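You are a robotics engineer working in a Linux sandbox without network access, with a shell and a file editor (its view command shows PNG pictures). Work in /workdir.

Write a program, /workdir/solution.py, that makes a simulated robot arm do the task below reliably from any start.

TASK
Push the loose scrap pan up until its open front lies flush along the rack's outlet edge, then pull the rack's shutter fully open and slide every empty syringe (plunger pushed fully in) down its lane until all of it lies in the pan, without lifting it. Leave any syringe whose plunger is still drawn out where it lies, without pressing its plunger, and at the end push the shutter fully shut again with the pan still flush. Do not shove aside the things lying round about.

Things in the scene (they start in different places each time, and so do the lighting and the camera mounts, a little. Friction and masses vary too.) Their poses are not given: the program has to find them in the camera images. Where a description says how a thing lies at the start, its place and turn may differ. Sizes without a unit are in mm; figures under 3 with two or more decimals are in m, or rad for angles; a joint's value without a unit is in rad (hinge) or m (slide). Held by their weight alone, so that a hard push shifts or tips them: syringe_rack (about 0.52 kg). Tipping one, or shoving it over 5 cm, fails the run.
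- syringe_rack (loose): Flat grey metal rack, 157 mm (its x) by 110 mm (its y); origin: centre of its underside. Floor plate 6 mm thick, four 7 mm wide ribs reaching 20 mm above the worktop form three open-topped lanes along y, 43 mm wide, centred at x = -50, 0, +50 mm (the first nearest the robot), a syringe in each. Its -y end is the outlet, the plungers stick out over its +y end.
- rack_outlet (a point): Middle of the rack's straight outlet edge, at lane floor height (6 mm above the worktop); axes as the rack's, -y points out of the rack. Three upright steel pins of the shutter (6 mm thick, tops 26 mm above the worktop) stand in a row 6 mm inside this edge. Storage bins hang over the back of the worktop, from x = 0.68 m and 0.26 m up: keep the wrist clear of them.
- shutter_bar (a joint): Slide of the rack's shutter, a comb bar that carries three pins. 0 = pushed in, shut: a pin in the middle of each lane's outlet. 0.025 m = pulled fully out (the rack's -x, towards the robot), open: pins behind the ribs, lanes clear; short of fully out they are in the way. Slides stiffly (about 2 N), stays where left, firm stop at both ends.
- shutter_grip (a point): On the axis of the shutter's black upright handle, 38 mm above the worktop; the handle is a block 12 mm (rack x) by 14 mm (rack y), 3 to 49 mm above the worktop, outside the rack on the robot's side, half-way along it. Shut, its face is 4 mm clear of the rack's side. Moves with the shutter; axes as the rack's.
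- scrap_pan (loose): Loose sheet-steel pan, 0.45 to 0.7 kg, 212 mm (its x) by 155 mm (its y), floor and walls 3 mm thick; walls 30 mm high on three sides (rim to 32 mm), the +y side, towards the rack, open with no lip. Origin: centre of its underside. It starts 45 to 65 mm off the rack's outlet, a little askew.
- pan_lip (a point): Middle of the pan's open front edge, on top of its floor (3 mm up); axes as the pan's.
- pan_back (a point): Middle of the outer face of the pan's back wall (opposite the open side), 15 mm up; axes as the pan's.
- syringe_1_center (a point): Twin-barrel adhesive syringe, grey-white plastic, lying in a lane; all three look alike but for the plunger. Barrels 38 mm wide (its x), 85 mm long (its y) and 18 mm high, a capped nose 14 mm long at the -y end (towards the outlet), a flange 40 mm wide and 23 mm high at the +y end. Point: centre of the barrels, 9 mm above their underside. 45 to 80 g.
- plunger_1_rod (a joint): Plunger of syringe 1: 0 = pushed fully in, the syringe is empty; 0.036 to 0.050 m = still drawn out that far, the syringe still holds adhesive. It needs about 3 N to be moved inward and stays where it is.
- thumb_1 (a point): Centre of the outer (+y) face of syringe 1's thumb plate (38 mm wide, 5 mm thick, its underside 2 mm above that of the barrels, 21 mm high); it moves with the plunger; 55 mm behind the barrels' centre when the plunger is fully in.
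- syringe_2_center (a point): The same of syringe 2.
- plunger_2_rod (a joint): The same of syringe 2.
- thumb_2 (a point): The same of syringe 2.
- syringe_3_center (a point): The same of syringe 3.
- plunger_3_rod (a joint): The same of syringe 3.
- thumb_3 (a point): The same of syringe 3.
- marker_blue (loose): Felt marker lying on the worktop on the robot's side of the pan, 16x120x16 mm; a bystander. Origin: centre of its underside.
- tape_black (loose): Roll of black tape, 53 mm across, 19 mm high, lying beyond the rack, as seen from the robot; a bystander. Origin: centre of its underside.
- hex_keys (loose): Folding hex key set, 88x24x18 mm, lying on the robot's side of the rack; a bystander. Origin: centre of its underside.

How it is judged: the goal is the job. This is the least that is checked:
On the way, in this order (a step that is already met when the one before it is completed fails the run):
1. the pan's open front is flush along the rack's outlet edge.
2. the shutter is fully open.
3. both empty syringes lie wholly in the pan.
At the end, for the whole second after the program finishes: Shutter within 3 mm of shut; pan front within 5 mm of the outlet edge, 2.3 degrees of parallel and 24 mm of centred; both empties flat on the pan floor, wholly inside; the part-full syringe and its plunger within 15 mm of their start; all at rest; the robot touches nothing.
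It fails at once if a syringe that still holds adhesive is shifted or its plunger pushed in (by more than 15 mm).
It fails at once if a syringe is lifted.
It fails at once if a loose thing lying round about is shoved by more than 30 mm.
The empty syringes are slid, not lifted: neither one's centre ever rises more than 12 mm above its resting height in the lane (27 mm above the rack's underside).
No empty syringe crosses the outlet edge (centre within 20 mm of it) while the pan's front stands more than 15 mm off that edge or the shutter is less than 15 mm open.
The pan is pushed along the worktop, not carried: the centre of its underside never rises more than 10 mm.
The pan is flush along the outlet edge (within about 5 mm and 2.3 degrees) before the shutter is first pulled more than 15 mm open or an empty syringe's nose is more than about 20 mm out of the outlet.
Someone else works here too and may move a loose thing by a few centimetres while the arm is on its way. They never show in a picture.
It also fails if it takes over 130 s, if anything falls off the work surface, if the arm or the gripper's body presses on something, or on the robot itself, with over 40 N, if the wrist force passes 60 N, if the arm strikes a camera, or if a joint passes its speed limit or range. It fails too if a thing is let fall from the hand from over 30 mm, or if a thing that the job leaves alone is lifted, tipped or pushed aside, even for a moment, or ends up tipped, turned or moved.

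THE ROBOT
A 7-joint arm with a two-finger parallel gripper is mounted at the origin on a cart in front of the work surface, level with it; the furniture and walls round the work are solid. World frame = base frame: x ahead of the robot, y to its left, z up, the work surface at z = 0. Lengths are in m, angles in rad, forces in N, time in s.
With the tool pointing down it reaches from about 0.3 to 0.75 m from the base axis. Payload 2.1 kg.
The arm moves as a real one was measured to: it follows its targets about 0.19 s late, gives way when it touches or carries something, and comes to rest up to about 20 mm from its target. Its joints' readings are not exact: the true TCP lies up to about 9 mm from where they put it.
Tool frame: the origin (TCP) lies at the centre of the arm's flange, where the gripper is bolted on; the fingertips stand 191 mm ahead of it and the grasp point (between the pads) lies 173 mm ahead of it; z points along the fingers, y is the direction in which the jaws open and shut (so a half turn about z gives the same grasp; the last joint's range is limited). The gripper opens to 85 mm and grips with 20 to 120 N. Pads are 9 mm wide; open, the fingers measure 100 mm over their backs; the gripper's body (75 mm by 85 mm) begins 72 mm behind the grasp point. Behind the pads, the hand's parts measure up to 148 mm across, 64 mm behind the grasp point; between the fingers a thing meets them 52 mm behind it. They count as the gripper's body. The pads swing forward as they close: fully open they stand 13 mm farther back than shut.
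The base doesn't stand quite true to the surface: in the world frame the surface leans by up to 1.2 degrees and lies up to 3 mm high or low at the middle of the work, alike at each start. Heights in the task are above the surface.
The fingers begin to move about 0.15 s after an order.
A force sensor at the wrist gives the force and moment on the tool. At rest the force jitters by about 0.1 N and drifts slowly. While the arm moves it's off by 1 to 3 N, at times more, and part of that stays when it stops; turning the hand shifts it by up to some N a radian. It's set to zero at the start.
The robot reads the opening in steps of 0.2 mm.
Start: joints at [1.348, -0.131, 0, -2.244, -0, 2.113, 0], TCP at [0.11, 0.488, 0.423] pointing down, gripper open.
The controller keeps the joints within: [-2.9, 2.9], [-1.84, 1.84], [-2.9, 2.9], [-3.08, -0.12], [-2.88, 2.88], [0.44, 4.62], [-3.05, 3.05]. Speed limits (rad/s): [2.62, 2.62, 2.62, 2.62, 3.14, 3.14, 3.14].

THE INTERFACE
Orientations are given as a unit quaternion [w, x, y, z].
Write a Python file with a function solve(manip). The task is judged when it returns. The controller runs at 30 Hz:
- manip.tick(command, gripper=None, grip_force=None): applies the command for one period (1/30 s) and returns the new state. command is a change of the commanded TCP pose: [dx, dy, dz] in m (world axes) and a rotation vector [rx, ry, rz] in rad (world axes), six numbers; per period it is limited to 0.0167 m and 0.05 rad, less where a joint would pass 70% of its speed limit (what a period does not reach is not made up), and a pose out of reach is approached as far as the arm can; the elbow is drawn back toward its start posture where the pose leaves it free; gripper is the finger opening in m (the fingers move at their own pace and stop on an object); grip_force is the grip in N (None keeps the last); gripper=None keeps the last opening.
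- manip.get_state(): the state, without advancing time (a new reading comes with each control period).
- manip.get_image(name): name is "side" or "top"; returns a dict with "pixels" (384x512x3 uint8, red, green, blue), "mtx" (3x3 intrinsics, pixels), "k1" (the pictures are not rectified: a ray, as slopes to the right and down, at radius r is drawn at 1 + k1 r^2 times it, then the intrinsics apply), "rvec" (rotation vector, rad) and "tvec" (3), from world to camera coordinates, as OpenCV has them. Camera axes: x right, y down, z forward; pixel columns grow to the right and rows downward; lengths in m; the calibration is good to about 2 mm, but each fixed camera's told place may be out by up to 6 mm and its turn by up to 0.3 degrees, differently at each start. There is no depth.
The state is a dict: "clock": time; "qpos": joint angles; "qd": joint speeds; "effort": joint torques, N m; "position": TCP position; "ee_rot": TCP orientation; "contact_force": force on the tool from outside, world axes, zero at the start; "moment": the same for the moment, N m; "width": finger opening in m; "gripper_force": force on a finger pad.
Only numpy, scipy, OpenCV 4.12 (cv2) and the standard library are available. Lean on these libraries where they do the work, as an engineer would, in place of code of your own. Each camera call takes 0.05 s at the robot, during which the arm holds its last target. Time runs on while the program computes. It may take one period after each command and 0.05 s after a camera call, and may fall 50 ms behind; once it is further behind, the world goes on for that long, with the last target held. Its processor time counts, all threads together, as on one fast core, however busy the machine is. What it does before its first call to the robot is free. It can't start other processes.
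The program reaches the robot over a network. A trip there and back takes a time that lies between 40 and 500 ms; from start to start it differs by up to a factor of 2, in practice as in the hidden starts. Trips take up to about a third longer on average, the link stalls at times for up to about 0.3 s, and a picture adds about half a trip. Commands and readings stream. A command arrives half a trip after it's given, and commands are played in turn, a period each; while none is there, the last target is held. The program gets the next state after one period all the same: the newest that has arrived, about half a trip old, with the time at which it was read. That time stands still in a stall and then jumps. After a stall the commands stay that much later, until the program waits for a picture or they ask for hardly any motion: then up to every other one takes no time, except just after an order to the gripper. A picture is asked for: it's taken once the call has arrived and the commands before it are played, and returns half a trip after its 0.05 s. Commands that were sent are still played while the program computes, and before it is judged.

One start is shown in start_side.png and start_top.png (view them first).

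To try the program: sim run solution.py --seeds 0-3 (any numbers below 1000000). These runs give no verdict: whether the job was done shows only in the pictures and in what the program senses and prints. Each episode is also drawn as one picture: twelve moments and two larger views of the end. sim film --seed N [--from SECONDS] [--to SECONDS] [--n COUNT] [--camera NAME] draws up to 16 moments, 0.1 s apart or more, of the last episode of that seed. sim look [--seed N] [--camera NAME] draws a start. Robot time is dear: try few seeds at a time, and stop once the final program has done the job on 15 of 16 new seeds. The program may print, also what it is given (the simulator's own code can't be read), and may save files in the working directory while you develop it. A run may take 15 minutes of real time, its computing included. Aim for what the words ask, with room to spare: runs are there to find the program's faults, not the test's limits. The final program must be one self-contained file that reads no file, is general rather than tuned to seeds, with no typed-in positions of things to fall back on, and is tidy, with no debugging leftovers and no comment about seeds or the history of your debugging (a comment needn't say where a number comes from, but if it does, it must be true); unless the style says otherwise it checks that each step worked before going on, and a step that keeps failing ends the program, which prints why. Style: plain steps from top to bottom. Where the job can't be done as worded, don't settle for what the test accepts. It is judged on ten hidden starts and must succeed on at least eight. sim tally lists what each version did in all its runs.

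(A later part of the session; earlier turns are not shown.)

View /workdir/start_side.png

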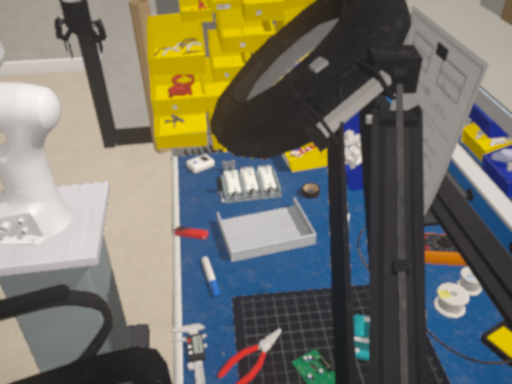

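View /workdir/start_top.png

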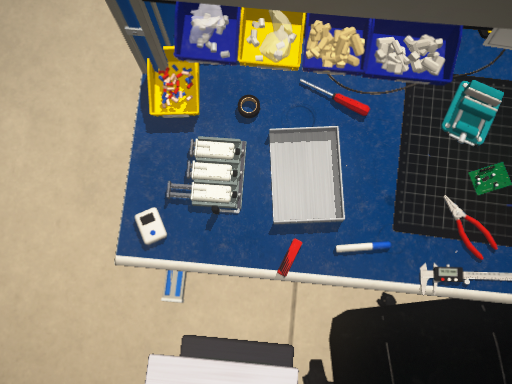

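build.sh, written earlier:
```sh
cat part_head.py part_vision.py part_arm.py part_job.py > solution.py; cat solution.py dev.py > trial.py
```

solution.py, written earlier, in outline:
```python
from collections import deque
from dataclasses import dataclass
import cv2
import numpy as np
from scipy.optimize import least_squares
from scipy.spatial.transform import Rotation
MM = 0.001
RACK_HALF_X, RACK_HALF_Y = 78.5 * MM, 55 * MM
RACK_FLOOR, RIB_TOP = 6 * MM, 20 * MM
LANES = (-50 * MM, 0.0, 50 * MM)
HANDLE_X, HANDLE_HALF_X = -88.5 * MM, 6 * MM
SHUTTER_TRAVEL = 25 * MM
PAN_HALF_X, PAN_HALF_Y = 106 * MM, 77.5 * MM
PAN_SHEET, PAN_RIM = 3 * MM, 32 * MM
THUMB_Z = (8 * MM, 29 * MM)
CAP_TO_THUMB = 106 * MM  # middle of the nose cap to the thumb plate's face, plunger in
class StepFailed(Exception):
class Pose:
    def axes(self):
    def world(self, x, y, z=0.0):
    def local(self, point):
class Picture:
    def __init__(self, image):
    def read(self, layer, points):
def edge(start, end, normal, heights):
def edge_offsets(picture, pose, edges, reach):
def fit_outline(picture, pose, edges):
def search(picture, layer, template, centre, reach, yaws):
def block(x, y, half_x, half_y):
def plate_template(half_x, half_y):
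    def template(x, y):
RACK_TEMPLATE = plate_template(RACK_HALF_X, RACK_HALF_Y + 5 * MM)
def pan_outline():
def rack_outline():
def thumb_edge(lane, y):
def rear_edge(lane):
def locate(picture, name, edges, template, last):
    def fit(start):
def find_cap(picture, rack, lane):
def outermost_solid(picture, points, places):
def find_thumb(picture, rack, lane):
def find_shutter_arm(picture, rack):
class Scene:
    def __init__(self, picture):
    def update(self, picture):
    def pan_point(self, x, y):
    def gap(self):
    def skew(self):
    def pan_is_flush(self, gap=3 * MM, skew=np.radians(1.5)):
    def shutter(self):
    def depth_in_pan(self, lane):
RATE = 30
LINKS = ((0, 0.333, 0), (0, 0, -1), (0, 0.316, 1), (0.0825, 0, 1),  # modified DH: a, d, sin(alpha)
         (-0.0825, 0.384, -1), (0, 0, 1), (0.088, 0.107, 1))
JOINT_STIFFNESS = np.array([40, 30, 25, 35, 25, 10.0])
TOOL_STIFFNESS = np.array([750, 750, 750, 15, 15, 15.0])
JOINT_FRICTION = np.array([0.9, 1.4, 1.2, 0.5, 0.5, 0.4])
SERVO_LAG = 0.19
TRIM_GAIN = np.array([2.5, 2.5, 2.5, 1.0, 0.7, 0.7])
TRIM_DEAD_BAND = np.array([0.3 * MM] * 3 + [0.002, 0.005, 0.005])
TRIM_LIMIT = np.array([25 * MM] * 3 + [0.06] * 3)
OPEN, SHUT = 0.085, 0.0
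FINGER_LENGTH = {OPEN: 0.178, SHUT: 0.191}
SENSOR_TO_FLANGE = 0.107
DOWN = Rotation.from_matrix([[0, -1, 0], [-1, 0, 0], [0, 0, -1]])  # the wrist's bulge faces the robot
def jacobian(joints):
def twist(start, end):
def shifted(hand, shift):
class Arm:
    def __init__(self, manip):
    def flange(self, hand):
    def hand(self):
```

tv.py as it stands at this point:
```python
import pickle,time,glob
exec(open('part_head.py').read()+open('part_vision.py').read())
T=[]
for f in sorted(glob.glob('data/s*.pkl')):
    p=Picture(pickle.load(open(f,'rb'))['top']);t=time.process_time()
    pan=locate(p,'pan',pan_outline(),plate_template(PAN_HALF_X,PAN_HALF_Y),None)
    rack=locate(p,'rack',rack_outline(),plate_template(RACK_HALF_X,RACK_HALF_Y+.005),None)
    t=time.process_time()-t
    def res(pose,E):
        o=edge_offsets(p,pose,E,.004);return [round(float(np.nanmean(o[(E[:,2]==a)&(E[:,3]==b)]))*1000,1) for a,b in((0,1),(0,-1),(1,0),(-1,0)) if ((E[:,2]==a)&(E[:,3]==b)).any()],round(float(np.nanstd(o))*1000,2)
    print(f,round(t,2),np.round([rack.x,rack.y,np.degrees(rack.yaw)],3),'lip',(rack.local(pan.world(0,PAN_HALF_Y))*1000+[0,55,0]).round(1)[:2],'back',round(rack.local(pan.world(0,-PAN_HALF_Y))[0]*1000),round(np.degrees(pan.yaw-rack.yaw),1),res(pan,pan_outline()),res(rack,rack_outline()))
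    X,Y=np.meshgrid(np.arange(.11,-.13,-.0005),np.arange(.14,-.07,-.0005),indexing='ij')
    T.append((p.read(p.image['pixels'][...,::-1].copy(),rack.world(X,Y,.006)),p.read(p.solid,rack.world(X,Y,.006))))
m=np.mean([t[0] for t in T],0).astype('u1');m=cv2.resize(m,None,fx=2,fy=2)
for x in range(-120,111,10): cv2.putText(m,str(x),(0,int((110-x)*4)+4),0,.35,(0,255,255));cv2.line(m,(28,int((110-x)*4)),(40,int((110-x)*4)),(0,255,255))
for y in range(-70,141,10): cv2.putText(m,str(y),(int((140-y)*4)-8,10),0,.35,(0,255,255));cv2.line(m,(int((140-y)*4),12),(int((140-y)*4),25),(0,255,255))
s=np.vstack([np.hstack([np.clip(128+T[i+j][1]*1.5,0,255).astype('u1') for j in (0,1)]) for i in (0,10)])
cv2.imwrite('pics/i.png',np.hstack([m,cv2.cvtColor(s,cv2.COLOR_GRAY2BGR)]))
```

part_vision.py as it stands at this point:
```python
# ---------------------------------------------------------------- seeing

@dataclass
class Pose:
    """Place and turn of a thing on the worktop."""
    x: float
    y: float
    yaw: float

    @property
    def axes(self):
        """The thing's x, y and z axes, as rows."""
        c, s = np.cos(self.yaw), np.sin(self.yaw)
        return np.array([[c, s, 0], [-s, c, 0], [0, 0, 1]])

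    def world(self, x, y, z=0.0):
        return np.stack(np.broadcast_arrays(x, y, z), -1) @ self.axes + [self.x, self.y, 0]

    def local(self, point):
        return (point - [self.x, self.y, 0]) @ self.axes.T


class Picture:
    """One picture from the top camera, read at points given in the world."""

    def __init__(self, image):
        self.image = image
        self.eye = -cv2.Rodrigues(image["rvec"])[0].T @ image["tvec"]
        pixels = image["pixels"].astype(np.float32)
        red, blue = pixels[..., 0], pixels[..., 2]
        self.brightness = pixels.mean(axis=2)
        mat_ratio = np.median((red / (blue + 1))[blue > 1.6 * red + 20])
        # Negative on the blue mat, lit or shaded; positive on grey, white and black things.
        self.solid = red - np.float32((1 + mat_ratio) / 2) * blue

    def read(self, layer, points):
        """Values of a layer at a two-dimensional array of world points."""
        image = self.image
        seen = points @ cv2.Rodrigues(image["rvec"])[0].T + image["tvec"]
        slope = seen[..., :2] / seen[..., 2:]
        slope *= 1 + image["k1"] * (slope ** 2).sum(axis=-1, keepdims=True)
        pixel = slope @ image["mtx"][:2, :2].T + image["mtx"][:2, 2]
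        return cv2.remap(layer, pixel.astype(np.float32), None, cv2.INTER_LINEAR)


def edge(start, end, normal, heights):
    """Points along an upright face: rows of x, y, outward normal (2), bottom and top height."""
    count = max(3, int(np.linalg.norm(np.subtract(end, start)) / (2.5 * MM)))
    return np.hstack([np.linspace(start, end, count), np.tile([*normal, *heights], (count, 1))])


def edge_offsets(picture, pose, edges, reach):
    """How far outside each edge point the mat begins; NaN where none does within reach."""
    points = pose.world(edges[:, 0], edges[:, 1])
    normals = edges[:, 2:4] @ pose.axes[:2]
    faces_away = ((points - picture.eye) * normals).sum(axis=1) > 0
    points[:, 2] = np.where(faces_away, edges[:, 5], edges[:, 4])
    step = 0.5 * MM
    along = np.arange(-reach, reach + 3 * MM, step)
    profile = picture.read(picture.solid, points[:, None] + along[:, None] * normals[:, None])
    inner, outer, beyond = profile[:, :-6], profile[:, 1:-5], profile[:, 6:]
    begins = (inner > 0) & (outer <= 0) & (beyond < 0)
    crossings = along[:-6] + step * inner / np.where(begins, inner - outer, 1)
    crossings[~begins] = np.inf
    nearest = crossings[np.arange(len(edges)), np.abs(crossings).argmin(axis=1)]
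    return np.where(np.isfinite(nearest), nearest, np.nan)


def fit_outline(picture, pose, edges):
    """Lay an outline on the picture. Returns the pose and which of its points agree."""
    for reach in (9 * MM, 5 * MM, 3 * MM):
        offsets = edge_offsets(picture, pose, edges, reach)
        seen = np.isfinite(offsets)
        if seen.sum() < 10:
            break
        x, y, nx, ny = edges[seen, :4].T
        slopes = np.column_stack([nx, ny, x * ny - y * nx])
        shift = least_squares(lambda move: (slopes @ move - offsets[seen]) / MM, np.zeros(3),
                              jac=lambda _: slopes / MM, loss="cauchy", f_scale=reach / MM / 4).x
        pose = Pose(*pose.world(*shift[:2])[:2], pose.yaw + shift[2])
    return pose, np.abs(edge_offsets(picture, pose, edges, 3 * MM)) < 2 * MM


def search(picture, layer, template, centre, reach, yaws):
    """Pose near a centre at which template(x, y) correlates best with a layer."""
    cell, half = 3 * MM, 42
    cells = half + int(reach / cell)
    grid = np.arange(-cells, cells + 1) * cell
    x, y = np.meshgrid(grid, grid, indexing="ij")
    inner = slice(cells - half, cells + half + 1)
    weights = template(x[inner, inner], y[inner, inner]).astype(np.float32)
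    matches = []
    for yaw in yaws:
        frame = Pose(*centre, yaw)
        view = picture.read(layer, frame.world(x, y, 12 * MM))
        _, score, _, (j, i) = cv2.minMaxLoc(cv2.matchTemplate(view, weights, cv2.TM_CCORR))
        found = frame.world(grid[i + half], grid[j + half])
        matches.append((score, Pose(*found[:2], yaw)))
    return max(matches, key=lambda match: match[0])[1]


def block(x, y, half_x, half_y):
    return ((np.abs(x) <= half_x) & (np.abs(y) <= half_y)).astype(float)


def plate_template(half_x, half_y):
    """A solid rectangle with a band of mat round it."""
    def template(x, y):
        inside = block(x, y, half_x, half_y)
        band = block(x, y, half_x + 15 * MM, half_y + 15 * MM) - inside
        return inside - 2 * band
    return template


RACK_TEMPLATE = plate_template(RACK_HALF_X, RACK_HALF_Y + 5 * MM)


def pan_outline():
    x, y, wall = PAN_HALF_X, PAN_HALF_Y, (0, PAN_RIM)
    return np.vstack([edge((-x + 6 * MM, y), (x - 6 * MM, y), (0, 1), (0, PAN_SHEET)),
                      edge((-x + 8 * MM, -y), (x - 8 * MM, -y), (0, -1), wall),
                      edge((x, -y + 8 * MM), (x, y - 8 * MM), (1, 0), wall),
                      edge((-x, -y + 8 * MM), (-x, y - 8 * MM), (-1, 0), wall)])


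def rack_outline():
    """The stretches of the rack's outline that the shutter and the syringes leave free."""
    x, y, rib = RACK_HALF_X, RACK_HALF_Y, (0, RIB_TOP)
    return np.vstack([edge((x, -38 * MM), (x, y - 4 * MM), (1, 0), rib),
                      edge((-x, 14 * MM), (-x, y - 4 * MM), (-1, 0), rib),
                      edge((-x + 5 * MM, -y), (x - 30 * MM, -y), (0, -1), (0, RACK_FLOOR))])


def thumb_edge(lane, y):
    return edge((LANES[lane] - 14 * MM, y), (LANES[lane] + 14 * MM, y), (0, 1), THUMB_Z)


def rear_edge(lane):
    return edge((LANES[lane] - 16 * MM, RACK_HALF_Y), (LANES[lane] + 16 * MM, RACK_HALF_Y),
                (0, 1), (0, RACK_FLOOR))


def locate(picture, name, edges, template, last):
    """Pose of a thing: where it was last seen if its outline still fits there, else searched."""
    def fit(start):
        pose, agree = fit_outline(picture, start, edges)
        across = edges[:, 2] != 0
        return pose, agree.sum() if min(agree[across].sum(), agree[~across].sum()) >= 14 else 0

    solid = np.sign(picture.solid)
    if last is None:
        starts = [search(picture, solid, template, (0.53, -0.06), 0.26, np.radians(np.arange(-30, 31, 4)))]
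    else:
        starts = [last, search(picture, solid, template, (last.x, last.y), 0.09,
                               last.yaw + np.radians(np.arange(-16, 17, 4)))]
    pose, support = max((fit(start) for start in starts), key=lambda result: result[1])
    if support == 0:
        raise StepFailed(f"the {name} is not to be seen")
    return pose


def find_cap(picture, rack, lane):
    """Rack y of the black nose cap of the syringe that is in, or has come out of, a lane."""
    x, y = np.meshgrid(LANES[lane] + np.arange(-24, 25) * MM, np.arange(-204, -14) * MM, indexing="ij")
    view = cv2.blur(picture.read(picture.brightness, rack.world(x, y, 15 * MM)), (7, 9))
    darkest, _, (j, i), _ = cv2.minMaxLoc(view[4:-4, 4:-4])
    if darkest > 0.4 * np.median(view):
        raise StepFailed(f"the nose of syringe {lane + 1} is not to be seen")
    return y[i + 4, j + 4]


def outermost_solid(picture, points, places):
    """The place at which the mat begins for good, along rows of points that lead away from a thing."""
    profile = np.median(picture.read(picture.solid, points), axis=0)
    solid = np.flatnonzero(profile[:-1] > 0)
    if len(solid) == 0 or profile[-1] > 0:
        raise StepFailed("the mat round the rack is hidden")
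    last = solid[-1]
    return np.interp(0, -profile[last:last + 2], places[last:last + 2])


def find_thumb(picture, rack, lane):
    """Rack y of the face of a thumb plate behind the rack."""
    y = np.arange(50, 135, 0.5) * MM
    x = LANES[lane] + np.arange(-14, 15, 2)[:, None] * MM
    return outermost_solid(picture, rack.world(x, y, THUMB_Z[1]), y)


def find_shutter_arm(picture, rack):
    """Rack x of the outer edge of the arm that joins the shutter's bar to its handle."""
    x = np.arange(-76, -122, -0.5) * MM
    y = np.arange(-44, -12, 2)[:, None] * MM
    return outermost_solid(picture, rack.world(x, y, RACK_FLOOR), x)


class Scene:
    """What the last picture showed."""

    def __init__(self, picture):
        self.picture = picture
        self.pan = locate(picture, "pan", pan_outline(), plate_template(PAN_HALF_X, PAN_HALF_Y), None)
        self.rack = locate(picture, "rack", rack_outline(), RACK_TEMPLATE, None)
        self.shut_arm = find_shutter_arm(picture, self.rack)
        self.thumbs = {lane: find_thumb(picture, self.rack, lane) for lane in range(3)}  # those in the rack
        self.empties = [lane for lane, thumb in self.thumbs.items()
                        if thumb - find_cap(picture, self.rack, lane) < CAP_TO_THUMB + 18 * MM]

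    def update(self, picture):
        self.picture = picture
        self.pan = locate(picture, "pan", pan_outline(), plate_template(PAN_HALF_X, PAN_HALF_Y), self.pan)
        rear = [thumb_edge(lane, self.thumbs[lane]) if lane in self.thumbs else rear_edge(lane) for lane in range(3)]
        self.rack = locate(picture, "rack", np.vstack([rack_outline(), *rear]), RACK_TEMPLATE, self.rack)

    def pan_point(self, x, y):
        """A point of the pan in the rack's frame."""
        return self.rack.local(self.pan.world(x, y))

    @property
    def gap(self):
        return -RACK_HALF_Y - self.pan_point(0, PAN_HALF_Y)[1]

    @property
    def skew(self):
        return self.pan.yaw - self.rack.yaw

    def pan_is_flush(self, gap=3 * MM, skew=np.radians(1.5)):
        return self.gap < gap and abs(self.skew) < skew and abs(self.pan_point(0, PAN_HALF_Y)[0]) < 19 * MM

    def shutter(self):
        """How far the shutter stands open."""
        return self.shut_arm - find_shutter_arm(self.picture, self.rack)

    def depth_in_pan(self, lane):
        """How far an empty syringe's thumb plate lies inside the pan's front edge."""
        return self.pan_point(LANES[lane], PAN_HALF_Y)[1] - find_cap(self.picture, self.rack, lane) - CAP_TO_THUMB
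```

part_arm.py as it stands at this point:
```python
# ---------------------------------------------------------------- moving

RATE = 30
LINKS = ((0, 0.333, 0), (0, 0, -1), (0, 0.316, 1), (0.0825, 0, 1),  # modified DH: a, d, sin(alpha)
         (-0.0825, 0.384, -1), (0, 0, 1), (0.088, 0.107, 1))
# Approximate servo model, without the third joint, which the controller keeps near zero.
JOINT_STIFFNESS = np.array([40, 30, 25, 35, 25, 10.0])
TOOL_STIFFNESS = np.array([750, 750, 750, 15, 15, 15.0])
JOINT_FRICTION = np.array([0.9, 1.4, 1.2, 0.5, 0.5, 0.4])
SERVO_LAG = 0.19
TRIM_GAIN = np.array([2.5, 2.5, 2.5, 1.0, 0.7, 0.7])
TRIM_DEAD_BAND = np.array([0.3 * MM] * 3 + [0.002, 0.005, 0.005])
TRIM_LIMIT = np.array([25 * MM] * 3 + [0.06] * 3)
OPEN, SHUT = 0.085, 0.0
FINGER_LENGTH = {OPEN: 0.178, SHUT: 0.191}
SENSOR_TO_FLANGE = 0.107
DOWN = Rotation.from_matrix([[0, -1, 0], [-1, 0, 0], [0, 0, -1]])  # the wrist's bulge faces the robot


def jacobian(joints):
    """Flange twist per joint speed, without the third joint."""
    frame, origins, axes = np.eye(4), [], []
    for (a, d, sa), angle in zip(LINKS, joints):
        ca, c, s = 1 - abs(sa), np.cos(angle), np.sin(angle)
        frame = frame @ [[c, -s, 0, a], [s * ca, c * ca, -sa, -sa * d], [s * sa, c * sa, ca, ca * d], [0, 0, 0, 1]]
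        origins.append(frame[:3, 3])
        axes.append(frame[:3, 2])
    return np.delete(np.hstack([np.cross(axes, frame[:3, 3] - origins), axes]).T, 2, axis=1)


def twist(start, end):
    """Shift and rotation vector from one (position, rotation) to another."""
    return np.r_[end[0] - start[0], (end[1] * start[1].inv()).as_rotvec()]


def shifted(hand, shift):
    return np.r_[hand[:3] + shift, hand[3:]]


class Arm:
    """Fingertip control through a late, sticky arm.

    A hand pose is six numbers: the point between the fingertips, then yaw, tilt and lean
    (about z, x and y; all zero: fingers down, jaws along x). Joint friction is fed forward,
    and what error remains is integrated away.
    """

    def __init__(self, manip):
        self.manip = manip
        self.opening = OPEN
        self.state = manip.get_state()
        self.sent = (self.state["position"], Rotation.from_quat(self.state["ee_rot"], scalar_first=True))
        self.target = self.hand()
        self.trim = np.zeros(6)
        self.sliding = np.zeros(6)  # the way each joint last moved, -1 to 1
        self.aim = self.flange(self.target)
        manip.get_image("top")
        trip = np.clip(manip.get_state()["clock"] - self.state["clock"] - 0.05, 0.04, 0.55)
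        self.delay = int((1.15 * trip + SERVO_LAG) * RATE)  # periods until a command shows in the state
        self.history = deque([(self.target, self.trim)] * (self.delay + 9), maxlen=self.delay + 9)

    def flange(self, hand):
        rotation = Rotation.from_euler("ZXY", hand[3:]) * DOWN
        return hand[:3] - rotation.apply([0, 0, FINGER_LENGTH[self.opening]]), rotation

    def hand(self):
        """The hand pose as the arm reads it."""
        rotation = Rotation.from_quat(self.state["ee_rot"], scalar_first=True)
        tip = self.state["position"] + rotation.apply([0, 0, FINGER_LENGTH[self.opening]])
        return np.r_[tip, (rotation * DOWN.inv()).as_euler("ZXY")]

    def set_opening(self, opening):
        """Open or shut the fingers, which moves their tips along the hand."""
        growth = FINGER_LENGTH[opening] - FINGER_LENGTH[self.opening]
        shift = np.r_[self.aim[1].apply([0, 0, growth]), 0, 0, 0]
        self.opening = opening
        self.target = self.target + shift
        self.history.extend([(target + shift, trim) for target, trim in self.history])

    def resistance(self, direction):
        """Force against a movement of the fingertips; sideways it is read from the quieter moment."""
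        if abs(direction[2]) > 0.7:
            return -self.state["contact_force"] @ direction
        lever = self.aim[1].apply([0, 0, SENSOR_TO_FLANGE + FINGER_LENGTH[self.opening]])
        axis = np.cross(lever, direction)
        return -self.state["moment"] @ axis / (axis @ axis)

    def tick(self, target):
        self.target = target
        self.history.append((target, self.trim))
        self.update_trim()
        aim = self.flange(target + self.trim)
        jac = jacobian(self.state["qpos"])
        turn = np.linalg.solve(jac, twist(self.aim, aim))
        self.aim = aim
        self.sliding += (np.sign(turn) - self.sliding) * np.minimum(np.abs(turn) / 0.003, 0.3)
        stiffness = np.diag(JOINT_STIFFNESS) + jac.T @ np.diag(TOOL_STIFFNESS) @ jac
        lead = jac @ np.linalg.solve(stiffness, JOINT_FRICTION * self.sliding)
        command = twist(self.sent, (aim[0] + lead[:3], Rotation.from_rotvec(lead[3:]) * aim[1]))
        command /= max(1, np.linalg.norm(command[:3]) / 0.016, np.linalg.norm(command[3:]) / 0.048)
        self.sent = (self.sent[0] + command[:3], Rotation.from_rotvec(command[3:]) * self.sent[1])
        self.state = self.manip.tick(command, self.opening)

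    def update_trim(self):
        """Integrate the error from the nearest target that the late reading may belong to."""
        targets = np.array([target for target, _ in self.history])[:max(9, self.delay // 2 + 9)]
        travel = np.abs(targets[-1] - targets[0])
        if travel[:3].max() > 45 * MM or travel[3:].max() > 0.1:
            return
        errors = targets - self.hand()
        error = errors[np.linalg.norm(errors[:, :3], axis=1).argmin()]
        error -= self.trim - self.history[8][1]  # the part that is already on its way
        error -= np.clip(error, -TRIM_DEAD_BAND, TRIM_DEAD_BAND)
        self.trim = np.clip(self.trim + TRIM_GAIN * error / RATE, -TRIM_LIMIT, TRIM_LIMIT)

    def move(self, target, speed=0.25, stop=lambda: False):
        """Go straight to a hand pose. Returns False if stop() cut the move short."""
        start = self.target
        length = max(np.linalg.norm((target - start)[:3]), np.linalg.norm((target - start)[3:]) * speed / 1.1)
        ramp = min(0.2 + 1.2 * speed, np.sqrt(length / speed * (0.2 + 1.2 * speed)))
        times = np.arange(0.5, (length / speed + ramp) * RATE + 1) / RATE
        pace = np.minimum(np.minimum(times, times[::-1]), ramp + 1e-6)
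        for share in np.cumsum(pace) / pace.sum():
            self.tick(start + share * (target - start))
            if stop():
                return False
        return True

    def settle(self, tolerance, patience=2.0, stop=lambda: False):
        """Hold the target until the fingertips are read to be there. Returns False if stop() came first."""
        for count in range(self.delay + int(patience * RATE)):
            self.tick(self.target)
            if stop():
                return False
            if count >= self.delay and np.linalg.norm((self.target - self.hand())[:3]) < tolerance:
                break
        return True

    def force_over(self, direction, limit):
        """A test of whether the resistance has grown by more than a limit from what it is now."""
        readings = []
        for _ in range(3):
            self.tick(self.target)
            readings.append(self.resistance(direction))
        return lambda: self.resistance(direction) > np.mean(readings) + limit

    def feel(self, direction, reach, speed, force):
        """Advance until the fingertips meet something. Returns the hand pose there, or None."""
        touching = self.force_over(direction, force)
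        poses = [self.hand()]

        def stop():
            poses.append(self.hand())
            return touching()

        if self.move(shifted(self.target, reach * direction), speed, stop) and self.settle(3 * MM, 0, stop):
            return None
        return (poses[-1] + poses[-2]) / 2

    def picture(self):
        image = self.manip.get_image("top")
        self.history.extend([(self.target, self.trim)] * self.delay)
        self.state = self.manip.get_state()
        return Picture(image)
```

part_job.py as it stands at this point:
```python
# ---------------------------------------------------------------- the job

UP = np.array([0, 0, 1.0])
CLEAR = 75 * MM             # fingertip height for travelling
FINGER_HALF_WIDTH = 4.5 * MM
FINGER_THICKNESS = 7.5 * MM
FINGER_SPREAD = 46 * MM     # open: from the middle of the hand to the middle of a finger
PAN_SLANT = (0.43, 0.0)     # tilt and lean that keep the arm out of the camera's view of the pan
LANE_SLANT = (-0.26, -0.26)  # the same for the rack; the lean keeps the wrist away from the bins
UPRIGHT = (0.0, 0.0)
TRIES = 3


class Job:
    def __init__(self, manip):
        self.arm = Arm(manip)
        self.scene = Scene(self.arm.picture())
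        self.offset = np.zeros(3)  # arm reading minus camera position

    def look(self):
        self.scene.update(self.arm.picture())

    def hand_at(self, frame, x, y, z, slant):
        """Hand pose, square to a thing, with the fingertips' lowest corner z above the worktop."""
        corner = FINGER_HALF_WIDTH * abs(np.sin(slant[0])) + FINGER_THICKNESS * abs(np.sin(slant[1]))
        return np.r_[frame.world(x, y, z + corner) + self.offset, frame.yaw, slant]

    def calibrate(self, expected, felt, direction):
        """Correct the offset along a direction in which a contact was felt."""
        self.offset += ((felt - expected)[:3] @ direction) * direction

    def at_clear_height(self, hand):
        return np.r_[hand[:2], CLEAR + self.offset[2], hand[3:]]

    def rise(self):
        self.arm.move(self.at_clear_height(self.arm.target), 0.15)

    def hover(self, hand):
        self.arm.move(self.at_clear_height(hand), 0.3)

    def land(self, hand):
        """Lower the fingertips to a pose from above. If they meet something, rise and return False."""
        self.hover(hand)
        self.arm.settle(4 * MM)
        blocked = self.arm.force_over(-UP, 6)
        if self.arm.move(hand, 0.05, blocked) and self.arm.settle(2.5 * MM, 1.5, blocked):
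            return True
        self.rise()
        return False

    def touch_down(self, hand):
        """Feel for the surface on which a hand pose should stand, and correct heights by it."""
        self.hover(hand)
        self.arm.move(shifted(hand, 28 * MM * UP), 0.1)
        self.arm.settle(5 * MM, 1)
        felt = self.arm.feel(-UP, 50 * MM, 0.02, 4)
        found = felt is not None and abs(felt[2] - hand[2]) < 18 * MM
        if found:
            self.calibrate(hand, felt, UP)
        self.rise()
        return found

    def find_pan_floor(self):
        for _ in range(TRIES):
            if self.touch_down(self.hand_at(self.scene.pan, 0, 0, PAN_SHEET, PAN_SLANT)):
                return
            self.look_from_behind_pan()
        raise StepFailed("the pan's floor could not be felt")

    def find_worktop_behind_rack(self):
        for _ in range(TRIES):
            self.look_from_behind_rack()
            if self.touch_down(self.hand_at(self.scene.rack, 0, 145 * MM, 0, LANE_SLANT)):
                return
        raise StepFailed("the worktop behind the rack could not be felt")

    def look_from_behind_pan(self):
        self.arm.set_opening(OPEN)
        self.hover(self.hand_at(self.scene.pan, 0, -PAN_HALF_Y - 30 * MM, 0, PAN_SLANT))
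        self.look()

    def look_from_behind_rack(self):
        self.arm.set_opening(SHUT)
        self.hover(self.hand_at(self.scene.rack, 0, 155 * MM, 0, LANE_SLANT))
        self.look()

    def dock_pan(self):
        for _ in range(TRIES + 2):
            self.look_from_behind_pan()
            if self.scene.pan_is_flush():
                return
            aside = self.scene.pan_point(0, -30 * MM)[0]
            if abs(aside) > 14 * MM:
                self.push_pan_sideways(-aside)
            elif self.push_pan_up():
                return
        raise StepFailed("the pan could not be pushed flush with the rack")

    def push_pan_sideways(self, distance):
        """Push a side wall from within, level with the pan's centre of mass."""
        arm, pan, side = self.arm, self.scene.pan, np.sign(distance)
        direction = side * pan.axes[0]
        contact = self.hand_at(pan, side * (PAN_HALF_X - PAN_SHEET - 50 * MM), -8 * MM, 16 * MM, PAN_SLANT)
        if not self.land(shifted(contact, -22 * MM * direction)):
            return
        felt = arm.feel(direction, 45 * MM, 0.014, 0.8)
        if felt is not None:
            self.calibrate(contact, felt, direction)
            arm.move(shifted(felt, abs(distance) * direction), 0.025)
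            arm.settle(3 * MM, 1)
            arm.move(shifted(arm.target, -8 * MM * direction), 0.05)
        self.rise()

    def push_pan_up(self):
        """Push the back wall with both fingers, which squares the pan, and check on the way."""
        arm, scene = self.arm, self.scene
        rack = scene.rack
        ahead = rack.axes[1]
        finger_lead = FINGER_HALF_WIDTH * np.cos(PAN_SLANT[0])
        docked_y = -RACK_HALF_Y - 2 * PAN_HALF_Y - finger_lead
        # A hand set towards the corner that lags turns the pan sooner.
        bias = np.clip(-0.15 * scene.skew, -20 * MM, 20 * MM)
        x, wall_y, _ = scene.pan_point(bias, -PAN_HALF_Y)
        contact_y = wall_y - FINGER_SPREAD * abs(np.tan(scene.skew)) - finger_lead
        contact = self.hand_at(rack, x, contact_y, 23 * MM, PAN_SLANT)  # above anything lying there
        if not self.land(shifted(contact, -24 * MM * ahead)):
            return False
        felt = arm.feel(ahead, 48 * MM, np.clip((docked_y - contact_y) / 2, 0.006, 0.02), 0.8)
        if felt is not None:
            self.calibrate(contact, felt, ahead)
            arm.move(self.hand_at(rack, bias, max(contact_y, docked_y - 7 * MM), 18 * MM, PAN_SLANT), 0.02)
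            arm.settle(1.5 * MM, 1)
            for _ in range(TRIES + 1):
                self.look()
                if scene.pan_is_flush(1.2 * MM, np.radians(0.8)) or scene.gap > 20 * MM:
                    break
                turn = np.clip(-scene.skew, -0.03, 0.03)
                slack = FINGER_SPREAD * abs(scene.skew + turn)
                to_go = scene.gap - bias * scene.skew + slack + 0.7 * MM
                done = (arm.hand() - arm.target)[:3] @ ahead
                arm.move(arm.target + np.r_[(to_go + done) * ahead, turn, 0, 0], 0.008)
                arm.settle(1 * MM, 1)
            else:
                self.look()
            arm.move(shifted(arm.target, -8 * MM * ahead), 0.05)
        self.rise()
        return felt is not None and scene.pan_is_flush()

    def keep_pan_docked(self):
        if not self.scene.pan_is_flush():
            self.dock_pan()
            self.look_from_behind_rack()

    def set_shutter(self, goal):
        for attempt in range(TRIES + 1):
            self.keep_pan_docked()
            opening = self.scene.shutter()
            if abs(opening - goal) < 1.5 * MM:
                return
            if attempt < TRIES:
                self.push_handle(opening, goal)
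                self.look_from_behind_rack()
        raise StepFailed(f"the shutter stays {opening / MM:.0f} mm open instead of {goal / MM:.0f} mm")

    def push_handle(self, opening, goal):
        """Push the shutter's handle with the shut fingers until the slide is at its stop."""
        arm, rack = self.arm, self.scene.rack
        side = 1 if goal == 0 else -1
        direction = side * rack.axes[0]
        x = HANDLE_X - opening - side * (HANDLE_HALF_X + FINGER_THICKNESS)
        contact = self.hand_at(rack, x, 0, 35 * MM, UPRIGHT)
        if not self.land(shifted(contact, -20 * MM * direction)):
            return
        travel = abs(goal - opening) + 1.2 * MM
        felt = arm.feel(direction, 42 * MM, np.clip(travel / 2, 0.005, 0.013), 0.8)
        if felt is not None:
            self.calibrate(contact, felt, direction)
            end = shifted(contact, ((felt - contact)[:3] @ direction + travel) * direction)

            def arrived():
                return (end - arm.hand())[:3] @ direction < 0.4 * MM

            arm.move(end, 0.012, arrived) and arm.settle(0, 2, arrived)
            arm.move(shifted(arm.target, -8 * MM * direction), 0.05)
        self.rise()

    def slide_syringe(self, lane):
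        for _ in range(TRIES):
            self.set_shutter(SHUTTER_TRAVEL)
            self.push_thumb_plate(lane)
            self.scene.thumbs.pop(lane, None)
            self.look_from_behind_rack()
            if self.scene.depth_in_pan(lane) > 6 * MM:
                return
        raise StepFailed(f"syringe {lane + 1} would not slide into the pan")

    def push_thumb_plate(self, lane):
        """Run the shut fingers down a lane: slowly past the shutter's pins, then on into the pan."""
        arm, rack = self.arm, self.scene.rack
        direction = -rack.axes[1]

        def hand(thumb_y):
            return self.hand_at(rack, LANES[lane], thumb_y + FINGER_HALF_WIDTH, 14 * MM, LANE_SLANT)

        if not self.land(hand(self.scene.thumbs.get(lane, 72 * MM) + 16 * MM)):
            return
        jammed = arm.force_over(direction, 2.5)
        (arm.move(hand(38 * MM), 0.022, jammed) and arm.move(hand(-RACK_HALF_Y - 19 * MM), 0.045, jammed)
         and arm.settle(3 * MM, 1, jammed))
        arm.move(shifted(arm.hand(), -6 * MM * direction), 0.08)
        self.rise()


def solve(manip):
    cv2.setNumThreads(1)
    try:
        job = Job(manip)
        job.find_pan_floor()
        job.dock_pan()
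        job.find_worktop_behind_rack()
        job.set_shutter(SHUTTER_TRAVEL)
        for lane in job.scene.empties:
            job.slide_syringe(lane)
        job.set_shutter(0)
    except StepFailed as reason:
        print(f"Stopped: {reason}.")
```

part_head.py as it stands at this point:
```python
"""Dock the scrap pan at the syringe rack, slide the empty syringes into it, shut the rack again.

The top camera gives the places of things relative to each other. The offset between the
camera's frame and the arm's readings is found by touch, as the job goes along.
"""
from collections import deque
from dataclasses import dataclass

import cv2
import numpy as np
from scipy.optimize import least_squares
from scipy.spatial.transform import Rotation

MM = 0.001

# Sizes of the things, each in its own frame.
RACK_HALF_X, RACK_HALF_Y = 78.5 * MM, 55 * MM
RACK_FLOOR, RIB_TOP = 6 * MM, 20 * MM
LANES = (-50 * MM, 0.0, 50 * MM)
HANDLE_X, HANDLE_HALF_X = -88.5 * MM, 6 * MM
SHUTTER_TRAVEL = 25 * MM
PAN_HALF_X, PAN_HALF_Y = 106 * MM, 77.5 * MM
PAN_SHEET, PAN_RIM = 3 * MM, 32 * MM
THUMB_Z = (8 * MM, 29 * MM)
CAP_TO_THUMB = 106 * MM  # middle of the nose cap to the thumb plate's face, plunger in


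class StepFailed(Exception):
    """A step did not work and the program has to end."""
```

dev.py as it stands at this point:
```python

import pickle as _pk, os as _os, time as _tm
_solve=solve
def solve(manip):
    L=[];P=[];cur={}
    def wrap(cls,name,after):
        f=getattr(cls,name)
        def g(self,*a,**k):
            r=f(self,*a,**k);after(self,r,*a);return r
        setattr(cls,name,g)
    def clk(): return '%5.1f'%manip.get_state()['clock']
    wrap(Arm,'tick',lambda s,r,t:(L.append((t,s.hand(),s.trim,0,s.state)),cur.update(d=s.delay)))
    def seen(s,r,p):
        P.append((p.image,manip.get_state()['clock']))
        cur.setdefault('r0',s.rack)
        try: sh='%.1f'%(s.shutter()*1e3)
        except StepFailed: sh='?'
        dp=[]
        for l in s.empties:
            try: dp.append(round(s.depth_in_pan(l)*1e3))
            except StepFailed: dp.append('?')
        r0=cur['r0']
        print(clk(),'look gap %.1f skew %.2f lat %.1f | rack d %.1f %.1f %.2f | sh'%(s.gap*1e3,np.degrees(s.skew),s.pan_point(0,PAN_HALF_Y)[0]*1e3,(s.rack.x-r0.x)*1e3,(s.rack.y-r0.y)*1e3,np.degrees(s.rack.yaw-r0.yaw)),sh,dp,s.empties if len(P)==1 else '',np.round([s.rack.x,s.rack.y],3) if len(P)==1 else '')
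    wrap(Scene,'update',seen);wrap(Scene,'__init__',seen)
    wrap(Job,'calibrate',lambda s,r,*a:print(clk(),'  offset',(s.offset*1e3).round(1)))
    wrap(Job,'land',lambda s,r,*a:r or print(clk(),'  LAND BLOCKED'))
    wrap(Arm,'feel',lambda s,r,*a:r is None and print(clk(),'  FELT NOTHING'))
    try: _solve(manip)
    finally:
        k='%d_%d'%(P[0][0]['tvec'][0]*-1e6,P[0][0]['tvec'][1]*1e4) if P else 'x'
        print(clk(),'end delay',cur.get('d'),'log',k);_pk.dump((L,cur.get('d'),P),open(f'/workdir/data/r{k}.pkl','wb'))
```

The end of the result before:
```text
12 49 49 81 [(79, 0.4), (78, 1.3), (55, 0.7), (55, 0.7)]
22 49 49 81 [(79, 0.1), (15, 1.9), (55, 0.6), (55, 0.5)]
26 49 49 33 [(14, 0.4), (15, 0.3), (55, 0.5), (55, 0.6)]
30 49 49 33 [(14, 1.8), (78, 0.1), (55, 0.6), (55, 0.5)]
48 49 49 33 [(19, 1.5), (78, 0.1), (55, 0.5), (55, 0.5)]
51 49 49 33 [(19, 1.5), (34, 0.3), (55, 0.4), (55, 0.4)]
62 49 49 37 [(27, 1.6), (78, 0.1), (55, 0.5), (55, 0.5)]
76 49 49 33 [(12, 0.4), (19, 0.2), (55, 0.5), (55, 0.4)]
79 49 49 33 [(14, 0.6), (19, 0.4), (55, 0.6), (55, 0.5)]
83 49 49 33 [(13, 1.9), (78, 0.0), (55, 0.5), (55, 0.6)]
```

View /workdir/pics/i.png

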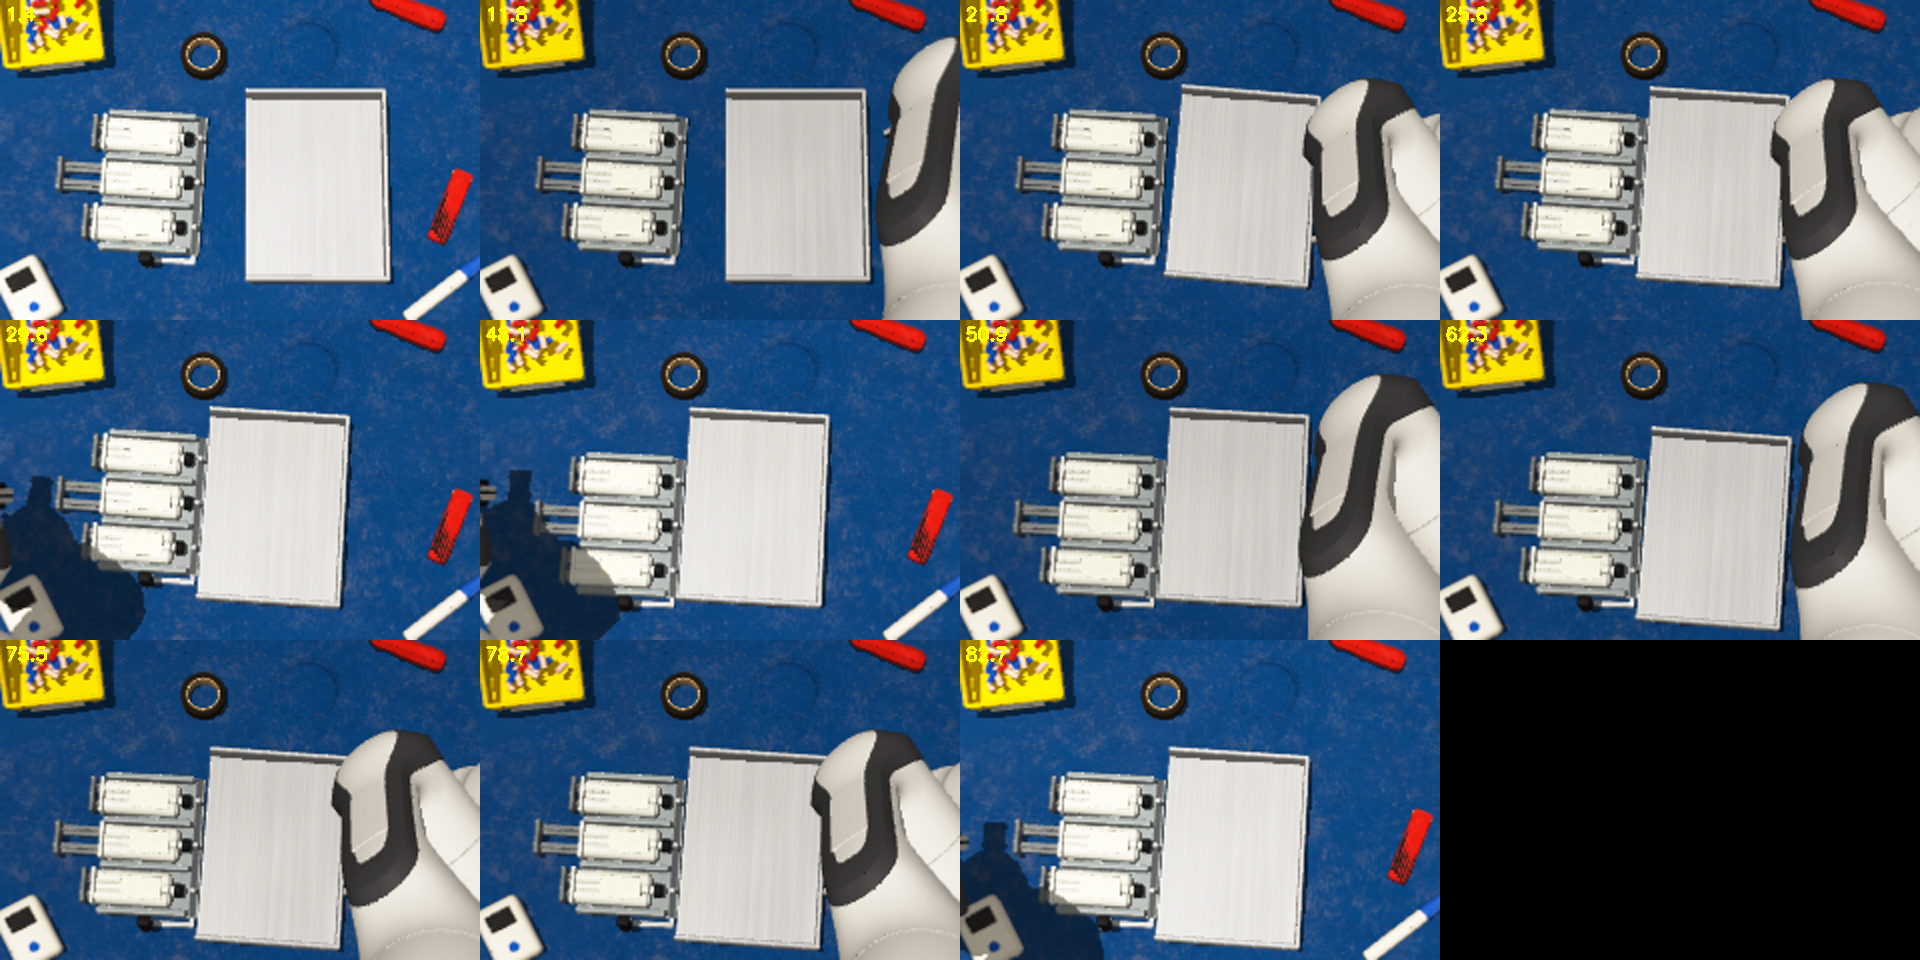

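```bash
cd /workdir; python3 - <<'E'
s=open('part_vision.py').read()
a=s.index('def plate_template');b=s.index('def rack_outline')
s=s[:a]+'''def pan_template(x, y):
    """Solid, with a band of mat round it."""
    inside = block(x, y, PAN_HALF_X, PAN_HALF_Y)
    return inside - 2 * (block(x, y, PAN_HALF_X + 15 * MM, PAN_HALF_Y + 15 * MM) - inside)


def rack_template(x, y):
    """Solid from the outlet to the thumb plates, with mat beside and behind it; the pan may be in front."""
    inside = block(x, y - 8 * MM, RACK_HALF_X, RACK_HALF_Y + 8 * MM)
    return inside - 2.5 * (block(x, y - 17 * MM, RACK_HALF_X + 18 * MM, RACK_HALF_Y + 17 * MM) - inside)


def pan_outline():
    glare = 0.7 * MM  # the bright pan looks this much larger all round
    x, y, wall = PAN_HALF_X + glare, PAN_HALF_Y + glare, (0, PAN_RIM)
    return np.vstack([edge((-x + 6 * MM, y), (x - 6 * MM, y), (0, 1), (0, PAN_SHEET)),
                      edge((-x + 8 * MM, -y), (x - 8 * MM, -y), (0, -1), wall),
                      edge((x, -y + 8 * MM), (x, y - 8 * MM), (1, 0), wall),
                      edge((-x, -y + 8 * MM), (-x, y - 8 * MM), (-1, 0), wall)])


'''+s[b:]
s=s.replace('plate_template(PAN_HALF_X, PAN_HALF_Y)','pan_template').replace('RACK_TEMPLATE','rack_template')
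s=s.replace("for reach in (9 * MM, 5 * MM, 3 * MM)","for reach in (14 * MM, 8 * MM, 4 * MM, 3 * MM)")
open('part_vision.py','w').write(s)

s=open('part_arm.py').read()
s=s.replace("        self.aim = self.flange(self.target)\n","        self.aim = self.flange(self.target)\n        self.under_load = None  # while dragging: turns a position error into one that holds the force\n")
s=s.replace('''        error -= self.trim - self.history''','''        if self.under_load:
            error[:3] = self.under_load(error[:3])
        error -= self.trim - self.history''')
s=s.replace('''        self.target = target
        self.history.append((target, self.trim))
        self.update_trim()
''','''        self.target = target
        self.history.append((target, self.trim))
        trim = self.trim
        self.update_trim()
''')
s=s.replace('''        turn = np.linalg.solve(jac, twist(self.aim, aim))
''','''        motion = twist(self.aim, self.flange(target + trim) if self.under_load else aim)
        turn = np.linalg.solve(jac, motion)
''')
a=s.index('    def force_over');b=s.index('    def feel')
s=s[:a]+'''    def gauges(self, *directions):
        """For each direction, a function giving the resistance beyond what it is now."""
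        readings = []
        for _ in range(5):
            self.tick(self.target)
            readings.append([self.resistance(direction) for direction in directions])
        return [lambda direction=direction, zero=zero: self.resistance(direction) - zero
                for direction, zero in zip(directions, np.mean(readings, axis=0))]

    def force_over(self, direction, limit):
        """A test of whether the resistance has grown by more than a limit."""
        gauge, = self.gauges(direction)
        return lambda: gauge() > limit

'''+s[b:]
s=s.replace('''    def picture(self):''','''    def drag(self, direction, distance, weight, gauges):
        """With the fingertips on a slide, bear down on it and take it along to its stop.

        The gauges read the resistance downward, across and ahead. Across, the hand gives way.
        """
        across = np.cross(UP, direction)
        down_force, across_force, ahead_force = gauges
        self.under_load = lambda error: ((error @ direction) * direction + (down_force() - weight) / 1500 * UP
                                         - across_force() / 700 * across)
        self.settle(np.inf)
        start, sliding = self.hand(), []

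        def at_stop():
            done = (self.hand() - start)[:3] @ direction
            if 0.2 * distance < done < 0.8 * distance:
                sliding.append(ahead_force())
            stiffer = len(sliding) > 0 and done > 0.8 * distance and ahead_force() > np.median(sliding) + 0.6
            return stiffer or done > distance + 3 * MM

        done = (self.target - start)[:3] @ direction
        self.move(shifted(self.target, max(0, distance - 3 * MM - done) * direction), 0.012, at_stop) and \\
            self.move(shifted(self.target, 10 * MM * direction), 0.004, at_stop)
        self.under_load = None

    def picture(self):''')
s=s.replace("RATE = 30\n","RATE = 30\nUP = np.array([0, 0, 1.0])\n")
open('part_arm.py','w').write(s)

s=open('part_job.py').read()
s=s.replace("UP = np.array([0, 0, 1.0])\n","")
a=s.index('    def push_handle');b=s.index('    def slide_syringe')
s=s[:a]+'''    def drag_handle(self, opening, goal):
        """Take the handle along by its top. The rack alone holds less than the slide needs, so bear down on it."""
        arm, rack = self.arm, self.scene.rack
        direction = rack.axes[0] if goal == 0 else -rack.axes[0]
        contact = self.hand_at(rack, HANDLE_X - opening, 0, HANDLE_TOP, UPRIGHT)
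        if not self.land(shifted(contact, 9 * MM * UP)):
            return
        gauges = arm.gauges(-UP, np.cross(UP, direction), direction)
        felt = arm.feel(-UP, 19 * MM, 0.006, 2)
        if felt is not None:
            self.calibrate(contact, felt, UP)
            arm.drag(direction, abs(goal - opening), 6, gauges)
        self.rise()

'''+s[b:]
s=s.replace('self.push_handle','self.drag_handle')
a=s.index('    def find_worktop_behind_rack');b=s.index('    def look_from_behind_pan')
s=s[:a]+s[b:]
s=s.replace("job.find_worktop_behind_rack()","job.look_from_behind_rack()")
s=s.replace("0.014, 0.8)","0.011, 0.4)").replace("0.006, 0.02), 0.8)","0.006, 0.02), 0.4)")
s=s.replace("if abs(aside) > 14 * MM:","if abs(aside) > 14 * MM or not self.felt_sideways:")
s=s.replace("            self.calibrate(contact, felt, direction)\n            arm.move(shifted(felt","            self.calibrate(contact, felt, direction)\n            self.felt_sideways = True\n            arm.move(shifted(felt")
s=s.replace("camera position\n","camera position\n        self.felt_sideways = False\n")
open('part_job.py','w').write(s)
s=open('part_head.py').read()
s=s.replace("HANDLE_X, HANDLE_HALF_X = -88.5 * MM, 6 * MM","HANDLE_X, HANDLE_TOP = -88.5 * MM, 49 * MM")
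open('part_head.py','w').write(s)
s=open('dev.py').read()
s=s.replace("        P.append((p.image,manip.get_state()['clock']))\n","").replace("    wrap(Scene,'update'","    wrap(Arm,'picture',lambda s,r:P.append((r.image,s.state['clock'])))\n    wrap(Arm,'drag',lambda s,r,*a:print(clk(),'  dragged'))\n    wrap(Scene,'update'")
open('dev.py','w').write(s)
E
sh build.sh; cat > tv2.py <<'E'
import pickle,sys,copy,time
from solution import *
rng=np.random.default_rng(0);n=bad=0
for f in sys.argv[1:]:
  L,d,P=pickle.load(open(f,'rb'))
  s=Scene(Picture(P[0][0]));th=dict(s.thumbs)
  for im,t in P[1:]:
    p=Picture(im);s.update(p)
    for l in s.empties:
        if s.depth_in_pan(l)>-.05: s.thumbs.pop(l,None)
    for k in range(3):
        c=copy.copy(s);c.rack=Pose(*(np.array([s.rack.x,s.rack.y,s.rack.yaw])+rng.uniform(-1,1,3)*[.04,.04,.15]));c.pan=Pose(*(np.array([s.pan.x,s.pan.y,s.pan.yaw])+rng.uniform(-1,1,3)*[.04,.04,.15]))
        n+=1
        try: c.update(p);e=max(np.hypot(c.rack.x-s.rack.x,c.rack.y-s.rack.y),np.hypot(c.pan.x-s.pan.x,c.pan.y-s.pan.y))
        except StepFailed as x: e=9;print(x)
        if e>.001: bad+=1;print(f,t,e)
print(n,bad)
E
python3 tv2.py data/r*.pkl; sim run trial.py --seeds 0
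```

```text
30 0
seed 0: ran (102.4 s, 0.99 s of it while the program computed)
  peaks (forces smoothed over 0.04 s; joint_speed as a share of its limit): {'wrist_N': 9.62, 'joint_speed': 0.63}
  printed:
      1.3 look gap 46.9 skew 3.32 lat 1.6 | rack d 0.0 0.0 0.00 | sh 0.0 [-177, -170] [0, 2] [0.547 0.056]
      9.2   offset [0.  0.  2.1]
     11.8 look gap 46.9 skew 3.33 lat 1.6 | rack d -0.0 -0.0 -0.01 | sh -0.0 [-177, -170]  
     19.6   offset [-1.3  0.   2.1]
     24.5 look gap 46.8 skew 2.61 lat -5.4 | rack d -0.0 -0.0 -0.02 | sh -0.0 [-176, -171]  
     30.4   offset [-1.6 -5.   2.1]
     34.4 look gap 10.2 skew -1.44 lat 4.5 | rack d -0.0 -0.0 -0.02 | sh -0.0 [-136, -137]  
     38.3 look gap 0.1 skew 0.14 lat 3.0 | rack d -0.1 0.3 -0.54 | sh 0.0 [-127, -126]  
     42.1 look gap 0.2 skew 0.04 lat 3.0 | rack d -0.2 0.3 -0.46 | sh -0.1 [-127, -125]  
     50.0   offset [-1.6 -5.  -0.3]
     55.1   dragged
     57.6 look gap 0.3 skew 0.18 lat 4.3 | rack d -1.4 0.5 -0.58 | sh 24.8 [-127, -126]  
     72.0 look gap 0.5 skew 0.30 lat 4.5 | rack d -1.4 0.7 -0.71 | sh 24.7 [22, -125]  
     85.6 look gap 0.7 skew 0.09 lat 4.2 | rack d -1.3 0.9 -0.49 | sh 24.8 [22, 21]  
     93.2   offset [-1.6 -5.  -0.5]
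     98.3   dragged
    100.8 look gap 0.5 skew 0.06 lat 4.2 | rack d -1.3 0.8 -0.48 | sh -0.0 [22, 22]  
    100.8 end delay 20 log 47570_5429
seed 0 drawn, picture: /workdir/pics/film_16_0.png
1 run
```

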